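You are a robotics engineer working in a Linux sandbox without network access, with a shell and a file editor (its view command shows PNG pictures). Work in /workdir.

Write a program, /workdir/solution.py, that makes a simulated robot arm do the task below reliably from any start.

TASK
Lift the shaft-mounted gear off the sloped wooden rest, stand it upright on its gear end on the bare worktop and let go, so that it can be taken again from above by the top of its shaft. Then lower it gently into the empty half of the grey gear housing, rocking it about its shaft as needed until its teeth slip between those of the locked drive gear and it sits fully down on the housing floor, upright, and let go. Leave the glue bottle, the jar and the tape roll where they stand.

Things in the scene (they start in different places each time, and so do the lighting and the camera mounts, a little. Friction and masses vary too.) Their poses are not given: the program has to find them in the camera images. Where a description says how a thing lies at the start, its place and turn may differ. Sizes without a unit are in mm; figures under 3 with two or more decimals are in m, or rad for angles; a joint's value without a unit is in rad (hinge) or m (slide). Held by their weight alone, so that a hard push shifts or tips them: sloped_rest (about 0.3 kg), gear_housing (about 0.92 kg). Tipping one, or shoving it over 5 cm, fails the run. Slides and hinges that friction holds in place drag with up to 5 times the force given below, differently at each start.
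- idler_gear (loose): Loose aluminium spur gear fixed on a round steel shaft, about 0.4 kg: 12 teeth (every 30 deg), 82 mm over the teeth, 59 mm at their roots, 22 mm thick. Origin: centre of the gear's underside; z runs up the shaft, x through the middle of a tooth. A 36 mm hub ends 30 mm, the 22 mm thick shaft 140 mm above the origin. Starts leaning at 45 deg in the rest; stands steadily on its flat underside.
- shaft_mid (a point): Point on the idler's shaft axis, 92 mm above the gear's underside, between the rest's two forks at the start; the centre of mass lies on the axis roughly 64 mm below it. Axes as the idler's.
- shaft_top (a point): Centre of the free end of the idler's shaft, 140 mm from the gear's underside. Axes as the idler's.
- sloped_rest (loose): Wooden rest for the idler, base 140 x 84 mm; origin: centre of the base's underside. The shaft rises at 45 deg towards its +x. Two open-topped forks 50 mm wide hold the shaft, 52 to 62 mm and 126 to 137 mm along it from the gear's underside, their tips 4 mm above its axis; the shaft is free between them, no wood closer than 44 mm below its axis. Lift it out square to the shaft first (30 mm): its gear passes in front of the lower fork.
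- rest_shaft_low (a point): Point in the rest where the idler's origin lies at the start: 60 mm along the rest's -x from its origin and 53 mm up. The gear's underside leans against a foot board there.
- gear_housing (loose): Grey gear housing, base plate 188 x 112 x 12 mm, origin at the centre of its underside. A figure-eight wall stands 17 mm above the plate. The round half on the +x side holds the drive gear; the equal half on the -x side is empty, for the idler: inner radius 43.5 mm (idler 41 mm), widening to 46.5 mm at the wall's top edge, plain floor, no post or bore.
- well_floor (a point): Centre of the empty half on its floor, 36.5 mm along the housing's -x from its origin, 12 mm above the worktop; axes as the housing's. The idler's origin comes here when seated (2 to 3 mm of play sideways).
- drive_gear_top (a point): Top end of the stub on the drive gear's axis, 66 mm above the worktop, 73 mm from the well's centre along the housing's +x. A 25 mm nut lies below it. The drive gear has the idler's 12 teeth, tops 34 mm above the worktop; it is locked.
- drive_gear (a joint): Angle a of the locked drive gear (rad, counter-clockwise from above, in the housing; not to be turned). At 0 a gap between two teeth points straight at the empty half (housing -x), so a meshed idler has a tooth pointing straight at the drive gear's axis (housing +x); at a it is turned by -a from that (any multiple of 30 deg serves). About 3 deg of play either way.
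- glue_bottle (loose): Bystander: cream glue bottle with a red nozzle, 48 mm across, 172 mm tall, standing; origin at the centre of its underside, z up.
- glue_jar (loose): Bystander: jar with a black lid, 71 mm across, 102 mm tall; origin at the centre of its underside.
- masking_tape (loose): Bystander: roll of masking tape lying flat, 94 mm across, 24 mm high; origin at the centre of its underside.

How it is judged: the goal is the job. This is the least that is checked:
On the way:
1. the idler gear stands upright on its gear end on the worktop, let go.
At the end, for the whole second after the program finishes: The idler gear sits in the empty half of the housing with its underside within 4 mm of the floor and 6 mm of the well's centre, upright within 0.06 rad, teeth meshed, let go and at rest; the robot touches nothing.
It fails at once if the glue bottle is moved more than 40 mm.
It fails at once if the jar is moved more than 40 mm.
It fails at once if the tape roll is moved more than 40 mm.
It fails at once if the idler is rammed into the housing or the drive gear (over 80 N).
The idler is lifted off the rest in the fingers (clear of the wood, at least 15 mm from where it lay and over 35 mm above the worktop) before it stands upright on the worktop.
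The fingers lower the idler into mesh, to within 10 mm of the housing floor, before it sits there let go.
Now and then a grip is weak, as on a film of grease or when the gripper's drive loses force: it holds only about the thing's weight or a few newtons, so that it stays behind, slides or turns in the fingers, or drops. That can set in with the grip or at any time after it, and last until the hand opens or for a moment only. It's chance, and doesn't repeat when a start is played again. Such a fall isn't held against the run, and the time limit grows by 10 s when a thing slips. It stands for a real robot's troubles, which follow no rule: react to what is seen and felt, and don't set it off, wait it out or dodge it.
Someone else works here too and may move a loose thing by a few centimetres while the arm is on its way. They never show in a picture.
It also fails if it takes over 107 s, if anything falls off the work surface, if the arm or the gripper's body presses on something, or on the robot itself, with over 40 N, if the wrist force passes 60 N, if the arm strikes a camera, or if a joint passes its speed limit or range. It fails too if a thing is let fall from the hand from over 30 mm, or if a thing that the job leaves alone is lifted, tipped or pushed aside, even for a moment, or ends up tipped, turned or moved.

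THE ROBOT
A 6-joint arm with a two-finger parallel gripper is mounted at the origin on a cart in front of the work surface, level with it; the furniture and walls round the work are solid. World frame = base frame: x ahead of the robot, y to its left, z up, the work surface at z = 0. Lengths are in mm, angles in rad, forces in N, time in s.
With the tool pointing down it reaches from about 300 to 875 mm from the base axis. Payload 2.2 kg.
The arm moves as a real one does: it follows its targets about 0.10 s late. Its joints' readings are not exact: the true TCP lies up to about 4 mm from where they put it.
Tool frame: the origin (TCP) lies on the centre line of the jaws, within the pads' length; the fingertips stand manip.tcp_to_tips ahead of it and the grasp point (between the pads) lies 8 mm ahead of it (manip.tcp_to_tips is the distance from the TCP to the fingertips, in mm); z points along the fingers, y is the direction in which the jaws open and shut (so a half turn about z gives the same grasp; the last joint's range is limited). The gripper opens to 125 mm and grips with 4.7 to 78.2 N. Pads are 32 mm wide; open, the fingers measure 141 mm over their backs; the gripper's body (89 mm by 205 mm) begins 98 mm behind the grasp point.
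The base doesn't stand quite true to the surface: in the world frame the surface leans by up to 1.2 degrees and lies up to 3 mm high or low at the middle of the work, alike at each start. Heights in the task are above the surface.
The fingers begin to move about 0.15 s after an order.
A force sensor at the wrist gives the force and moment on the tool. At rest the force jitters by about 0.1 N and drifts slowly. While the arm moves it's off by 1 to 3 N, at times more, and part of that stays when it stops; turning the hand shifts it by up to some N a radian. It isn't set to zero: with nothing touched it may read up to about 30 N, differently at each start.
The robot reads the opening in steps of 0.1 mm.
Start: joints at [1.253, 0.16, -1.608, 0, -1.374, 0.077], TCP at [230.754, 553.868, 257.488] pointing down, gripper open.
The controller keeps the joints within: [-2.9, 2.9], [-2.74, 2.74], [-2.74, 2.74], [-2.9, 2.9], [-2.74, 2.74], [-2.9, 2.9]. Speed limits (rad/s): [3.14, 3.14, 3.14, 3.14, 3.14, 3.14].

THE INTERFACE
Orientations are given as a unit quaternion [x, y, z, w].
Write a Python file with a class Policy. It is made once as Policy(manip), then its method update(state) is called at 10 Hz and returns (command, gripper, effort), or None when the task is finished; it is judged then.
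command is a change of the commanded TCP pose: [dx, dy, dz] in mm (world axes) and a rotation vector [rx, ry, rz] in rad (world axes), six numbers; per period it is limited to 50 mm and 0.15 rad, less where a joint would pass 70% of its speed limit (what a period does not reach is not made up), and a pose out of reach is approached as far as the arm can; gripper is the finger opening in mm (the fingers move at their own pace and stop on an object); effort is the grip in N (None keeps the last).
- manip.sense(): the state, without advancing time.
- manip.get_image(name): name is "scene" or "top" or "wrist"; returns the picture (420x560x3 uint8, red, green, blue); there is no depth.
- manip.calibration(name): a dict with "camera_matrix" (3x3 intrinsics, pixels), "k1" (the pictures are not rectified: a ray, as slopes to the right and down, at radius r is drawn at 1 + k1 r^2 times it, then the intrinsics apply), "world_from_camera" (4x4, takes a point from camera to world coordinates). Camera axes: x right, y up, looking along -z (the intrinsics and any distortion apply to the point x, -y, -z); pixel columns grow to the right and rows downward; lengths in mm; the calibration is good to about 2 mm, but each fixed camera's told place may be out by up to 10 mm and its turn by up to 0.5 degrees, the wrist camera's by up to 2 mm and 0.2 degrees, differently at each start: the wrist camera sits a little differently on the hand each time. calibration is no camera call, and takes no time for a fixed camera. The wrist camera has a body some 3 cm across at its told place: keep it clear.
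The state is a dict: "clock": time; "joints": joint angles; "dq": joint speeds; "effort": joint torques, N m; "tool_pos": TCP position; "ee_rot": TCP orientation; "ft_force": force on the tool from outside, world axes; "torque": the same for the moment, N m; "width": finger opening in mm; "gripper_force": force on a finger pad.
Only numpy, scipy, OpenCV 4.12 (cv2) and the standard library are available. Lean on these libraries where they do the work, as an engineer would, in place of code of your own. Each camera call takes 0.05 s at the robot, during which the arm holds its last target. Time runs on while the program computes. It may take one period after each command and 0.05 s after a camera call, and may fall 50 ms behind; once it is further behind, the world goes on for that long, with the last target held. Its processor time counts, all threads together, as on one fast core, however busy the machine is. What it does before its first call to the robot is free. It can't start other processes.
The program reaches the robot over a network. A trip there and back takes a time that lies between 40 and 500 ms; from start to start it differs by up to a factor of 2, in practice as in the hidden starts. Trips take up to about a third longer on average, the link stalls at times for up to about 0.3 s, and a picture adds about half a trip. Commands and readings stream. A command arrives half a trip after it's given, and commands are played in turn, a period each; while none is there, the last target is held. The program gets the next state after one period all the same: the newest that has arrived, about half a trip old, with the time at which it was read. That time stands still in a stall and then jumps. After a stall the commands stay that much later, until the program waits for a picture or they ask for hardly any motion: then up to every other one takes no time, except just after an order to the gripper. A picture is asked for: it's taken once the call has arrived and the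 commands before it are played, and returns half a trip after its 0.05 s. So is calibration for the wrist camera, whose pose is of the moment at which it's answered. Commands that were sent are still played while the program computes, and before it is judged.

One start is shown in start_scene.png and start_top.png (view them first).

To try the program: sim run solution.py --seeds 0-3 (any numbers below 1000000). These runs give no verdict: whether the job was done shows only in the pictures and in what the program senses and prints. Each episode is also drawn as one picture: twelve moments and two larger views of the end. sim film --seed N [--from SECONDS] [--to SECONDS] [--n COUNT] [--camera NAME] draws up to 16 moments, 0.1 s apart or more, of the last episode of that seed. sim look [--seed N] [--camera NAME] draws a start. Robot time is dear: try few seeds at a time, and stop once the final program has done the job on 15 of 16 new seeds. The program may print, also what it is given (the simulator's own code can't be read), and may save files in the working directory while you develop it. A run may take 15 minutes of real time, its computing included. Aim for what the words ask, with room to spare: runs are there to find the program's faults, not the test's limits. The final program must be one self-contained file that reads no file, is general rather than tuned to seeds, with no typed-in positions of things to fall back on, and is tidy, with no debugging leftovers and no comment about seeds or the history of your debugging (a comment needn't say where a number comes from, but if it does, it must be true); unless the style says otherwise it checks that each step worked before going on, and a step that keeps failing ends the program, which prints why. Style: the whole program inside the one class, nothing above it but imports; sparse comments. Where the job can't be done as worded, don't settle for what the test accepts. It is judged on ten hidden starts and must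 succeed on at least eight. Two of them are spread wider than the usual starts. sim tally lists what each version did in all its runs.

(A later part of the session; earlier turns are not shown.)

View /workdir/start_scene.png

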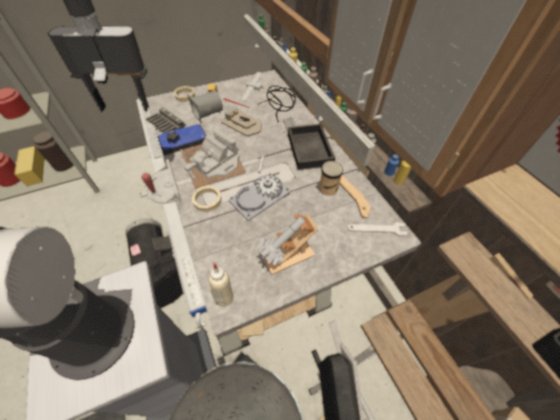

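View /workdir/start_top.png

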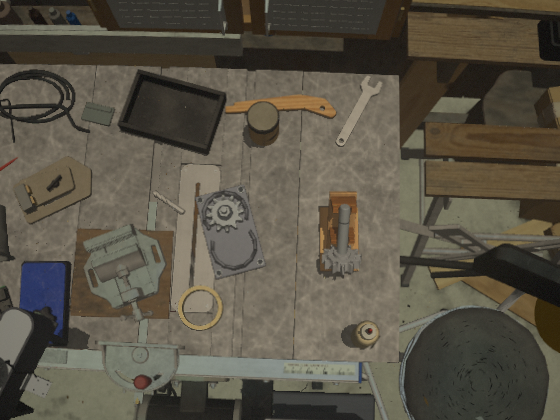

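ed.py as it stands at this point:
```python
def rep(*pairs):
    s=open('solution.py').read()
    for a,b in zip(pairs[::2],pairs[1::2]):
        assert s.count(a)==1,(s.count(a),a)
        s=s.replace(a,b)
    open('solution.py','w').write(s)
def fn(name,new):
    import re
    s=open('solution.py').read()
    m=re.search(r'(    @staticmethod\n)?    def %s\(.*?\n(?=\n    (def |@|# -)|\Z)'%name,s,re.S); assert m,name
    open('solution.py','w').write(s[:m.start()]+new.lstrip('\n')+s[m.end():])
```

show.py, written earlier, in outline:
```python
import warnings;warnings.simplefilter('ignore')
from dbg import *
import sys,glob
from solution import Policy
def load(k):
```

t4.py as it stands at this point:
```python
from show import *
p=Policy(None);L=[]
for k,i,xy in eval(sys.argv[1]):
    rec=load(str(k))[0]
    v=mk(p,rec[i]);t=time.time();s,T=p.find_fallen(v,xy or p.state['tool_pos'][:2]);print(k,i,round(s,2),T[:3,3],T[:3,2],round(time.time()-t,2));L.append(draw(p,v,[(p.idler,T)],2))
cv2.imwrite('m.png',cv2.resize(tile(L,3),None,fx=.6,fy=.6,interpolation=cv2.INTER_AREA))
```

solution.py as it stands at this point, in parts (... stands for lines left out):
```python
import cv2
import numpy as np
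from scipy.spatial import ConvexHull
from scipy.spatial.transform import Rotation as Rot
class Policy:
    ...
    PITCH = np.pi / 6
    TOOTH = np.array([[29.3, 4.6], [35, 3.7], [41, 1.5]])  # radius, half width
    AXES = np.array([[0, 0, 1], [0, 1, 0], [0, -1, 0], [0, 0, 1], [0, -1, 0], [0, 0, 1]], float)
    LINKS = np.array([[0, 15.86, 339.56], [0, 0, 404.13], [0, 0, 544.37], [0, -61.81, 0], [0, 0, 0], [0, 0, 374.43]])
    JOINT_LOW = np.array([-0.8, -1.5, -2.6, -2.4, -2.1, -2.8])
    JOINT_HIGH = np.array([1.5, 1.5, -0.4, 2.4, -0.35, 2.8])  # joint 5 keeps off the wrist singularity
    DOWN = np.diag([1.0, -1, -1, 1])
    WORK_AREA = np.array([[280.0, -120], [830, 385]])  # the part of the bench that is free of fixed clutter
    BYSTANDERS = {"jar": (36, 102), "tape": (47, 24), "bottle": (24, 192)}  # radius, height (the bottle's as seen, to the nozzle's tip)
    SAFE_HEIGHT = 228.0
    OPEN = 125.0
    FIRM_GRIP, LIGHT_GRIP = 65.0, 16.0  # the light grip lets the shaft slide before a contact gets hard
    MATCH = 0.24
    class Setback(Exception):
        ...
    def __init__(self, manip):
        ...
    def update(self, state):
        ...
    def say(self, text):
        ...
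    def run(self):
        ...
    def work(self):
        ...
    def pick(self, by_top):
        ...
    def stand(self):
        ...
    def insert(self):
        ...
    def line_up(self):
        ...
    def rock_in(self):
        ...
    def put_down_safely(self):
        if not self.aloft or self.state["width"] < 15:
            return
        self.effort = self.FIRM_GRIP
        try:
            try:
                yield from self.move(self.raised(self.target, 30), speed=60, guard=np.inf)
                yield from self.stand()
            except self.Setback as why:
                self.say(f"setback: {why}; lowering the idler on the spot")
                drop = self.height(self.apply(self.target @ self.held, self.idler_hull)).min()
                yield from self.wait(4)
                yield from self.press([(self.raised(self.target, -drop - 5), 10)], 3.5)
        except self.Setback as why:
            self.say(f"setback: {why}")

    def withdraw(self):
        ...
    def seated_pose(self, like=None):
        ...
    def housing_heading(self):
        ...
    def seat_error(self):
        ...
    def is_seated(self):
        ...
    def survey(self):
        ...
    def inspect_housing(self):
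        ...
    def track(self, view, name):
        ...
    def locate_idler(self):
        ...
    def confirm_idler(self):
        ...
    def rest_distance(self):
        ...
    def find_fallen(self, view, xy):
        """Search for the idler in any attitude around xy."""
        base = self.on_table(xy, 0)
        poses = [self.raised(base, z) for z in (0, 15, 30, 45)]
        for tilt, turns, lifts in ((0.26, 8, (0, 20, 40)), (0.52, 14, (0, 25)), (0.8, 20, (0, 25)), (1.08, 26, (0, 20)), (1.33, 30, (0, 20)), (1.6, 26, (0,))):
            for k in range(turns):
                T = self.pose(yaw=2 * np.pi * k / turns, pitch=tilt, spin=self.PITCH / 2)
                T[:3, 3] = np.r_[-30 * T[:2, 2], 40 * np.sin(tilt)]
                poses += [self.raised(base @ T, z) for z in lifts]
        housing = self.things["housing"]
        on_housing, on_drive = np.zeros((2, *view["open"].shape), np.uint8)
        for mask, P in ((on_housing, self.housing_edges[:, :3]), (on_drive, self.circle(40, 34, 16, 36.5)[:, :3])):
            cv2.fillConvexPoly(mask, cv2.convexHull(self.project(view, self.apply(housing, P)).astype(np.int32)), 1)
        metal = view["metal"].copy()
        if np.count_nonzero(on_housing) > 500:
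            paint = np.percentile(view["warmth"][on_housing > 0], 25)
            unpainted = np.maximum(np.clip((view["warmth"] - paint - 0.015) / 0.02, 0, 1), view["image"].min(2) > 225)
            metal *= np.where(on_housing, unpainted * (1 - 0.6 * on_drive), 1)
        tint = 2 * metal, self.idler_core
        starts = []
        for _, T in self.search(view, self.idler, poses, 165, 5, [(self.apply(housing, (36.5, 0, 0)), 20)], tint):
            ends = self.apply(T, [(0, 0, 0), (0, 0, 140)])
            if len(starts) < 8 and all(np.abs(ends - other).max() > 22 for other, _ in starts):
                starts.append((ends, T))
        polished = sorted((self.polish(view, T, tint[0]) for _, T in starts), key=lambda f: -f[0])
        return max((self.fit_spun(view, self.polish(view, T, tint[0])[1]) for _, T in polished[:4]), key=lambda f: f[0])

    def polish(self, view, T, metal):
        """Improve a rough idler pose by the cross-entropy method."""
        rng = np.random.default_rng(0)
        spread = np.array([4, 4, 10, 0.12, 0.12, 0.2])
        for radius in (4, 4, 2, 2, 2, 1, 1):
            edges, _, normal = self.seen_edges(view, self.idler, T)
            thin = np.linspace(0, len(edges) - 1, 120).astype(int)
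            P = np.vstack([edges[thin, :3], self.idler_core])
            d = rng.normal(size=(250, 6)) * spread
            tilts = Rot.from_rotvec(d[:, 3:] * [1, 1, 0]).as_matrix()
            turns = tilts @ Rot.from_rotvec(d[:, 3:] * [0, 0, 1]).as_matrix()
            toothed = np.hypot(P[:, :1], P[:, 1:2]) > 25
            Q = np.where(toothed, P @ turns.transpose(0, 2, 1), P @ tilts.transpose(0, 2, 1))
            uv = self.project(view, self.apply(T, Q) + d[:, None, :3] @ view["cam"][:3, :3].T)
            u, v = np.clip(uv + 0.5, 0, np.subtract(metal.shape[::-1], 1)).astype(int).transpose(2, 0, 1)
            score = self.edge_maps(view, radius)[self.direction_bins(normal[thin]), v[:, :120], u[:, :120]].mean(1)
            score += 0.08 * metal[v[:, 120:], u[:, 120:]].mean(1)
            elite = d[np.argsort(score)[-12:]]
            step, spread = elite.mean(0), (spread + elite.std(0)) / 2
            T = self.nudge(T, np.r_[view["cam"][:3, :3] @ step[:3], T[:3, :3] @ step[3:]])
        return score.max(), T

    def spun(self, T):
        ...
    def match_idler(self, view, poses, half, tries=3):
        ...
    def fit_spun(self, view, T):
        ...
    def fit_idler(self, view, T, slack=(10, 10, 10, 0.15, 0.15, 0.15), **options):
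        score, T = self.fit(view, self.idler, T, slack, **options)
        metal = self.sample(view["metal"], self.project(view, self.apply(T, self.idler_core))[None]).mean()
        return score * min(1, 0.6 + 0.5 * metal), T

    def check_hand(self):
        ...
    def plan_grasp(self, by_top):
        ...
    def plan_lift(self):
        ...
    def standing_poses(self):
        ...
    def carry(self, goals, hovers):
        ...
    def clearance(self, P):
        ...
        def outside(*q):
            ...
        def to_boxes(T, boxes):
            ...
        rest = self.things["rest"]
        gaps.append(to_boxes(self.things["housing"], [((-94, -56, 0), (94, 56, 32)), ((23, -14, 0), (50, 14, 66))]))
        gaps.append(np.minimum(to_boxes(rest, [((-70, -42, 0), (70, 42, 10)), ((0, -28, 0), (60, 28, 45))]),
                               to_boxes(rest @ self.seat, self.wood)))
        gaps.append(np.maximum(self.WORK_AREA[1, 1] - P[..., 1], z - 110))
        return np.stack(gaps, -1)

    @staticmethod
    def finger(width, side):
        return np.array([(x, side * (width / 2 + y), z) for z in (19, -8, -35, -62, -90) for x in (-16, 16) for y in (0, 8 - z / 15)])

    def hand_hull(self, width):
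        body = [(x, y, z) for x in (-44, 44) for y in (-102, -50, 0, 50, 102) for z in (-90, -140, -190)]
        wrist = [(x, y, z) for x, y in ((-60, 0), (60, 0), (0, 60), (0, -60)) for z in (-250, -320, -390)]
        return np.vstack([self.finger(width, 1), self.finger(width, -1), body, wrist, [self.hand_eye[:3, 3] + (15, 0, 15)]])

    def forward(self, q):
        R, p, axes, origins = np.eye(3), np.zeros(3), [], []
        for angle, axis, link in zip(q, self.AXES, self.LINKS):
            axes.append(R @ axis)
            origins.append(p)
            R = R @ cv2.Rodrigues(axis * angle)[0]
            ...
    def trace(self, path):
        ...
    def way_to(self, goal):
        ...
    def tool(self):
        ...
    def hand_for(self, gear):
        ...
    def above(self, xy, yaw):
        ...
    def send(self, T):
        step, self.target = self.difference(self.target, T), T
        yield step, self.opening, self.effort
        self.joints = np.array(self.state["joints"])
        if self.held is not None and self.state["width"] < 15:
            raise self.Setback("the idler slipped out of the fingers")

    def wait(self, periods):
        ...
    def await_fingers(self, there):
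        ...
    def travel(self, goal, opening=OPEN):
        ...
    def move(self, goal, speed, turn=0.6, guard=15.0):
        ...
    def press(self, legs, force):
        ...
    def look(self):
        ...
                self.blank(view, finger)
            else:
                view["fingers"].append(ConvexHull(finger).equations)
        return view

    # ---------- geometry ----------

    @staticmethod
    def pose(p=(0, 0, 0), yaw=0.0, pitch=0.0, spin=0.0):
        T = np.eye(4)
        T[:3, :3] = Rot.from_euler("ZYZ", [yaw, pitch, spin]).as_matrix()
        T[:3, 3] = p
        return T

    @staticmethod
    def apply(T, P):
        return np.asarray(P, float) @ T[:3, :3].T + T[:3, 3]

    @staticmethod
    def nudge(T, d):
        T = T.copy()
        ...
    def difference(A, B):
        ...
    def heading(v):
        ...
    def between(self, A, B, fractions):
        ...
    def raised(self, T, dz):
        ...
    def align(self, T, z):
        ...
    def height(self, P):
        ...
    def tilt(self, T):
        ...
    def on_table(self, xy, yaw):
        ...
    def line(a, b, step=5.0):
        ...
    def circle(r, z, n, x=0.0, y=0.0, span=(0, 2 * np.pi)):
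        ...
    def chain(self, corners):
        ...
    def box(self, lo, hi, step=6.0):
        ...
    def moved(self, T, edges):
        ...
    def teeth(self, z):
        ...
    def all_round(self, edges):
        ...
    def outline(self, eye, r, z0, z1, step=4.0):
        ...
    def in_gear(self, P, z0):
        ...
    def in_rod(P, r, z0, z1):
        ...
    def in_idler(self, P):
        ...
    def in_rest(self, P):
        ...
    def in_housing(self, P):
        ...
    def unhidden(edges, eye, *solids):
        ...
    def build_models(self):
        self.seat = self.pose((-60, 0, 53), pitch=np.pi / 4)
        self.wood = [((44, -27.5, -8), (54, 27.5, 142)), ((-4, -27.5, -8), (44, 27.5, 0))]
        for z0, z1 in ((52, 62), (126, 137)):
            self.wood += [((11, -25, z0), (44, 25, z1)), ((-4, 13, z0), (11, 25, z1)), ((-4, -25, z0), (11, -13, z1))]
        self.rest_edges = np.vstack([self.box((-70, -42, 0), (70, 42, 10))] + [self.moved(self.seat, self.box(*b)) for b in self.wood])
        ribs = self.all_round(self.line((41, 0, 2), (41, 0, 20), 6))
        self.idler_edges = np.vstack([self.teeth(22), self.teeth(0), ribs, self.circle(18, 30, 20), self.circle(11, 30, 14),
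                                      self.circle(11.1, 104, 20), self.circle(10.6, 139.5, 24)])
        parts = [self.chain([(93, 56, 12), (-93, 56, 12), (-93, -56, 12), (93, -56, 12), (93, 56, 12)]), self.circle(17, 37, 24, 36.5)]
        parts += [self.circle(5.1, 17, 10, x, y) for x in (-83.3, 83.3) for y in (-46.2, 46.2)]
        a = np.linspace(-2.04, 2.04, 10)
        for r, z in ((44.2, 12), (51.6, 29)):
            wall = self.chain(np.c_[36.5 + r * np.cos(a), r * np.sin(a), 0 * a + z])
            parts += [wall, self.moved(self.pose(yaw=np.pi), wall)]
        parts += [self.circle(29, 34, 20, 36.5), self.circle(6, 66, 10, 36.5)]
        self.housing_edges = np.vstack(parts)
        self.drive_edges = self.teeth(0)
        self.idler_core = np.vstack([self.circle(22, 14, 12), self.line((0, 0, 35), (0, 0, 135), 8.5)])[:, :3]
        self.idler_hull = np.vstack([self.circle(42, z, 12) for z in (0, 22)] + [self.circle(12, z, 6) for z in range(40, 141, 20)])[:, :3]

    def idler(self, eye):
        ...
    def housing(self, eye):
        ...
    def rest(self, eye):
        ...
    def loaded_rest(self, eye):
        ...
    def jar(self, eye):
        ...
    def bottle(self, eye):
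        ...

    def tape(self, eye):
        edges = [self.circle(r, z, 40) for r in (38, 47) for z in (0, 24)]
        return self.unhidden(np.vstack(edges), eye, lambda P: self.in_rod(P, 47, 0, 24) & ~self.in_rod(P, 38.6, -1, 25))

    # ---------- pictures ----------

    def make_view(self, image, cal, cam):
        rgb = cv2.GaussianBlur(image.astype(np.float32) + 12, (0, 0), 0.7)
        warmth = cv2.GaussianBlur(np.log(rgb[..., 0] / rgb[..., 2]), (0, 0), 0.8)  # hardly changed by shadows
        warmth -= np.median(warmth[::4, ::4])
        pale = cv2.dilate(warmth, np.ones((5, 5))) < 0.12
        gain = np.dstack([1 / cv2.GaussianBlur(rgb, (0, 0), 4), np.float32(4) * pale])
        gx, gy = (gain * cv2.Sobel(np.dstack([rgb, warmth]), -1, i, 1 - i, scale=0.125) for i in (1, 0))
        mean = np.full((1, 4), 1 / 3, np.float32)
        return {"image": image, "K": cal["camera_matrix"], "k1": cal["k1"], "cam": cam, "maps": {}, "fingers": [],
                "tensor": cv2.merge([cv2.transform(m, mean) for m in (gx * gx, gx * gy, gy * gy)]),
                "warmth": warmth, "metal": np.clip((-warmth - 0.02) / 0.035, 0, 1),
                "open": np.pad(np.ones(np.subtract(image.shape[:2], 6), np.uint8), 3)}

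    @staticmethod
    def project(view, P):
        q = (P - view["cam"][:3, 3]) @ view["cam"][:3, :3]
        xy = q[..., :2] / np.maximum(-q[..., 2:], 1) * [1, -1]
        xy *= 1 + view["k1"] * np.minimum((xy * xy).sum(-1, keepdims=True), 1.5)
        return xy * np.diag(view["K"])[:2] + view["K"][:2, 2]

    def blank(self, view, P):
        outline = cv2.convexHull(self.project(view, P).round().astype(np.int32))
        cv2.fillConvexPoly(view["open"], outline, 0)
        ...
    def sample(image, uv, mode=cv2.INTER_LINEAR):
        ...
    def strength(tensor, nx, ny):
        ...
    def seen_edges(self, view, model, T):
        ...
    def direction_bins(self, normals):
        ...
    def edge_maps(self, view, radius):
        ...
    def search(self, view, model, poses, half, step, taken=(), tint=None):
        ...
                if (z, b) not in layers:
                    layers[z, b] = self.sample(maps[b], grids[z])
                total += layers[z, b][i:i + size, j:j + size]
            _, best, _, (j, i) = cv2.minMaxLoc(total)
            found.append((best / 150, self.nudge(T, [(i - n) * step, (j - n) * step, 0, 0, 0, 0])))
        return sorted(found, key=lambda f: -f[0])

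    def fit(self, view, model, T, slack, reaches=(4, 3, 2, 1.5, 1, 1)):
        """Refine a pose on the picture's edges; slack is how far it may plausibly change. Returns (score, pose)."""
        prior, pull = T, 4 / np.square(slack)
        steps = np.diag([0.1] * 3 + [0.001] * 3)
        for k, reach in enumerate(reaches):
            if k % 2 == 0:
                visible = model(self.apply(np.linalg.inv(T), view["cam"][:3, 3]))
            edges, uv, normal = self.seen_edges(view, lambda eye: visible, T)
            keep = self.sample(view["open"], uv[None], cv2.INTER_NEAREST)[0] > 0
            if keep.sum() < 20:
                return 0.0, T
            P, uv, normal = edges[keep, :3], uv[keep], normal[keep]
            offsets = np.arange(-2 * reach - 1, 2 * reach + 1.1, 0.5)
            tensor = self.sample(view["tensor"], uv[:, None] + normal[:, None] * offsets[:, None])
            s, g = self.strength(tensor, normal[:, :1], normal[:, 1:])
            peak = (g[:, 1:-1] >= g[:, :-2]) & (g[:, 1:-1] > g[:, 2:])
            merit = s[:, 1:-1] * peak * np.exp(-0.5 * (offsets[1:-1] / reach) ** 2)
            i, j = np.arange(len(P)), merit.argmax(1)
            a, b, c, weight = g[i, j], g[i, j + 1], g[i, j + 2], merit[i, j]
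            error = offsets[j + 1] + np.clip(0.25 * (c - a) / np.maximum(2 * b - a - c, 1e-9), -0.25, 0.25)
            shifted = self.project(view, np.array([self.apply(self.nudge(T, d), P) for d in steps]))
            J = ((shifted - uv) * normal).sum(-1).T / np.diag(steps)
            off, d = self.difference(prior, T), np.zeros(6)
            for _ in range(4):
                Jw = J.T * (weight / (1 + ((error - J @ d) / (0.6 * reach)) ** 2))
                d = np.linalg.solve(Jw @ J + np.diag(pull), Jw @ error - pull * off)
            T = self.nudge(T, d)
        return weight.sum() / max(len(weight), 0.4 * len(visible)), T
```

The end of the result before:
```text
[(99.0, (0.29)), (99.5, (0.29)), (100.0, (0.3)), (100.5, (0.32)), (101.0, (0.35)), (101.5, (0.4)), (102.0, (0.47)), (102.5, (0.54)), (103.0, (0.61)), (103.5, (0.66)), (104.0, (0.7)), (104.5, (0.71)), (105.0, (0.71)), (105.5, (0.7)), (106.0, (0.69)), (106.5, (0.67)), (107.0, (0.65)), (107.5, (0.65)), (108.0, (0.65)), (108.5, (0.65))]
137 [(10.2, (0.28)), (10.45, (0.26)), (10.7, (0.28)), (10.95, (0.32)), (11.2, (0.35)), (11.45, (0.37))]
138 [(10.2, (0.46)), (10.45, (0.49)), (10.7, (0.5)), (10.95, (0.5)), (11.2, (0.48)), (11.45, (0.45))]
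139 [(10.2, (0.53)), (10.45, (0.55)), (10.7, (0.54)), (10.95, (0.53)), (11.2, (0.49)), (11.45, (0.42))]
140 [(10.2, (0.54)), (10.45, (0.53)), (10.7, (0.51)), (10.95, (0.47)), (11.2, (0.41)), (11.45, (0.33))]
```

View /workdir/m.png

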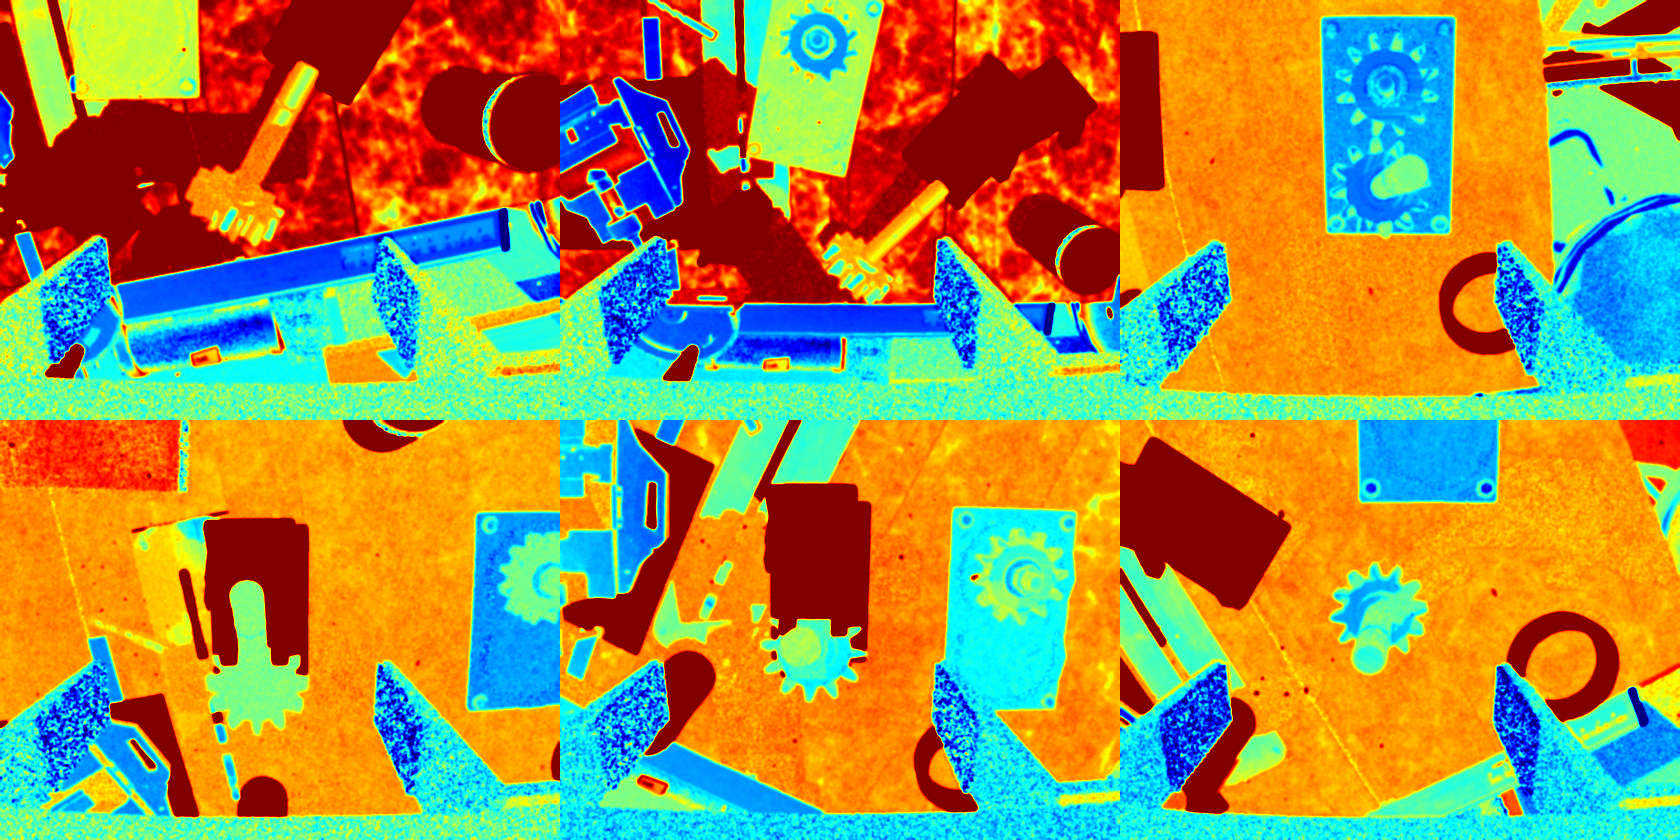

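```bash
cd /workdir; python3 - <<'E'
from ed import *
fn('make_view','''
    def make_view(self, image, cal, cam):
        view = {"image": image, "K": cal["camera_matrix"], "k1": cal["k1"], "cam": cam, "maps": {}, "fingers": [],
                "open": np.pad(np.ones(np.subtract(image.shape[:2], 6), np.uint8), 3)}
        (x0, y0), (x1, y1) = self.WORK_AREA
        worktop = self.project(view, np.mgrid[x0 + 10:x1:15, y0 + 10:y1:15, 0:1].reshape(3, -1).T)
        view["worktop"] = worktop = worktop[np.all(np.abs(worktop - (280, 210)) < 400, 1)]
        rgb = cv2.GaussianBlur(image.astype(np.float32) + 12, (0, 0), 0.7)
        warmth = cv2.GaussianBlur(np.log(rgb[..., 0] / rgb[..., 2]), (0, 0), 0.8)  # hardly changed by shadows
        lit = self.sample(rgb[..., 1], worktop[None])[0] > 60
        warmth -= np.median(self.sample(warmth, worktop[None])[0, lit])
        pale = cv2.dilate(warmth, np.ones((5, 5))) < 0.12
        gain = np.dstack([1 / cv2.GaussianBlur(rgb, (0, 0), 4), np.float32(4) * pale])
        gx, gy = (gain * cv2.Sobel(np.dstack([rgb, warmth]), -1, i, 1 - i, scale=0.125) for i in (1, 0))
        view["tensor"] = cv2.merge([cv2.transform(m, np.full((1, 4), 1 / 3)) for m in (gx * gx, gx * gy, gy * gy)])
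        view["warmth"], view["metal"] = warmth, np.clip((-warmth - 0.02) / 0.035, 0, 1)
        return view
''')
rep('''        return weight.sum() / max(len(weight), 0.4 * len(visible)), T
''','''        score = weight.sum() / max(len(weight), 0.4 * len(visible))
        if split:  # both the part below and the part above this height have to match
            score = np.sqrt(np.prod([(weight[part].sum() + 5 * score) / (part.sum() + 5) for part in (P[:, 2] < split, P[:, 2] >= split)]))
        return score, T
''','reaches=(4, 3, 2, 1.5, 1, 1)):','reaches=(4, 3, 2, 1.5, 1, 1), split=None):',
'self.fit(view, self.idler, T, slack, **options)','self.fit(view, self.idler, T, slack, split=31, **options)',
'self.circle(11.1, 104, 20), self.circle(10.6, 139.5, 24)','self.circle(11.1, 104.5, 28), self.circle(10.5, 139.5, 40)',
'''            score = self.edge_maps(view, radius)[self.direction_bins(normal[thin]), v[:, :120], u[:, :120]].mean(1)
''','''            score = self.edge_maps(view, radius)[self.direction_bins(normal[thin]), v[:, :120], u[:, :120]].mean(1)
''',
'''            thin = np.linspace(0, len(edges) - 1, 120).astype(int)
''','''            parts = np.flatnonzero(edges[:, 2] < 31), np.flatnonzero(edges[:, 2] >= 31)
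            thin = np.concatenate([part[np.linspace(0, len(part) - 1, n).astype(int)] for part, n in zip(parts, (75, 45))])
''',
'''        on_housing, on_drive = np.zeros((2, *view["open"].shape), np.uint8)
        for mask, P in ((on_housing, self.housing_edges[:, :3]), (on_drive, self.circle(40, 34, 16, 36.5)[:, :3])):
            cv2.fillConvexPoly(mask, cv2.convexHull(self.project(view, self.apply(housing, P)).astype(np.int32)), 1)
''','''        on_housing, on_drive = (self.region(view, self.project(view, self.apply(housing, edges[:, :3])))
                                for edges in (self.housing_edges, self.circle(40, 34, 16, 36.5)))
        view = dict(view, open=view["open"] & self.region(view, view["worktop"]), maps={})
''')
fn('blank','''
    @staticmethod
    def region(view, pixels):
        return cv2.fillConvexPoly(np.zeros_like(view["open"]), cv2.convexHull(pixels.round().astype(np.int32)), 1)

    def blank(self, view, P):
        view["open"] &= 1 - cv2.dilate(self.region(view, self.project(view, P)), np.ones((7, 7)))
        view["maps"] = {}
''')
s=open('solution.py').read().replace('self.state["width"] < 15','self.state["width"] < 18');open('solution.py','w').write(s)
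E
cat > t9.py <<'E'
from show import *
p=Policy(None)
for k in sys.argv[1:]:
    o=''
    for i,r in enumerate(load(k)[0]):
        F=[f for f in r['fits'] if f[0]=='idler']
        if not F: continue
        v=mk(p,r);s0,T=max(F,key=lambda f:f[1])[1:];s,T2=p.fit_idler(v,T);o+=' %d:%.2f>%.2f'%(i,s0,s)+'h'*(r['held'] is not None)
    print(k,o)
E
python3 t9.py 1 2 3 4 5 6 7 8; python3 t4.py "[(6,6,0),(6,8,0),(6,9,(350,183)),(7,15,0),(7,17,0),(7,19,0),(7,4,0),(8,5,0),(0,5,0),(0,16,0),(0,11,0),(7,16,0)]"
```

View /workdir/m.png

```text
1  2:0.40>0.43 3:0.41>0.40 4:0.41>0.42h 5:0.48>0.49h 6:0.48>0.48h 7:0.45>0.45 8:0.50>0.51 9:0.48>0.50h 10:0.51>0.52h 11:0.52>0.53h 12:0.49>0.51h 13:0.48>0.46
2  2:0.43>0.44 3:0.38>0.39 4:0.47>0.47h 5:0.52>0.53h 6:0.43>0.48h 7:0.50>0.46 8:0.56>0.54 9:0.54>0.54h 10:0.56>0.55h 11:0.57>0.54h 12:0.57>0.56h 13:0.53>0.45
3  2:0.44>0.45 3:0.41>0.42 4:0.45>0.48h 5:0.50>0.54h 6:0.48>0.52h 7:0.50>0.49 8:0.55>0.56 9:0.50>0.44h 10:0.50>0.51h 11:0.51>0.49h 12:0.50>0.43h 13:0.49>0.43
4  2:0.44>0.44 3:0.44>0.45 4:0.47>0.50h 5:0.50>0.54h 6:0.52>0.55h 7:0.45>0.45 8:0.43>0.42 9:0.47>0.48h 10:0.47>0.48h 11:0.46>0.46h 12:0.46>0.46h 13:0.44>0.40
5  2:0.48>0.49 3:0.46>0.47 4:0.48>0.48h 5:0.51>0.52h 6:0.53>0.55h 7:0.49>0.46 8:0.57>0.58 9:0.57>0.59h 10:0.56>0.57h 11:0.54>0.55h 12:0.53>0.54h 13:0.49>0.43
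6  2:0.47>0.48 3:0.39>0.40 4:0.43>0.44h 5:0.51>0.54h 6:0.25>0.26 7:0.15>0.15 8:0.29>0.27 9:0.13>0.13 10:0.33>0.31 11:0.25>0.20 12:0.32>0.26 13:0.18>0.15 14:0.34>0.28 15:0.13>0.11 16:0.26>0.20 17:0.32>0.27 18:0.12>0.10 19:0.35>0.32 20:0.18>0.14 21:0.31>0.25 22:0.25>0.23 23:0.31>0.29 24:0.14>0.13 25:0.30>0.30 26:0.18>0.15 27:0.30>0.27 28:0.22>0.15 29:0.36>0.33 30:0.23>0.19 31:0.34>0.27 32:0.21>0.20
7  2:0.44>0.46 3:0.42>0.43 4:0.44>0.45 5:0.46>0.46 6:0.43>0.46 7:0.49>0.50h 8:0.53>0.57h 9:0.51>0.55h 10:0.53>0.46 11:0.58>0.53 12:0.58>0.57h 13:0.57>0.57h 14:0.57>0.57h 15:0.36>0.20 16:0.29>0.23 17:0.42>0.26 18:0.39>0.28 19:0.50>0.31 20:0.43>0.29 21:0.45>0.27h 22:0.48>0.44h 23:0.54>0.45h 24:0.54>0.55h 25:0.50>0.47
8  2:0.43>0.45 3:0.40>0.42 4:0.28>0.24h 5:0.46>0.47 6:0.45>0.45 7:0.55>0.53h 8:0.37>0.47h 9:0.54>0.47h 10:0.49>0.45 11:0.22>0.14 12:0.50>0.50 13:0.49>0.45 14:0.53>0.51 15:0.55>0.54h 16:0.52>0.53h 17:0.52>0.52h 18:0.51>0.49h 19:0.50>0.46
6 6 0.43 [336.4  208.14  33.19] [ 0.75 -0.62  0.23] 0.86
6 8 0.45 [337.   208.28  32.1 ] [ 0.75 -0.63  0.23] 0.83
6 9 0.25 [346.42 198.28  18.26] [-0.12  0.34  0.93] 0.84
7 15 0.52 [510.37  33.09  16.7 ] [ 0.25 -0.21  0.95] 0.87
7 17 0.53 [509.79  27.34  16.71] [ 0.29 -0.09  0.95] 0.85
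7 19 0.25 [492.03  88.92  43.56] [-0.03 -0.97 -0.25] 0.88
7 4 0.45 [551.91 273.88  38.34] [ 0.59 -0.09  0.8 ] 0.87
8 5 0.46 [448.22 225.61  45.44] [0.26 0.13 0.96] 0.84
0 5 0.48 [443.27 -13.49  50.03] [0.31 0.06 0.95] 1.01
0 16 0.44 [443.18 -13.36  48.  ] [0.31 0.06 0.95] 0.97
0 11 0.23 [679.24 314.2   41.29] [ 0.97 -0.21 -0.13] 1.01
7 16 0.48 [510.21  33.14  18.41] [ 0.25 -0.2   0.95] 0.89
```

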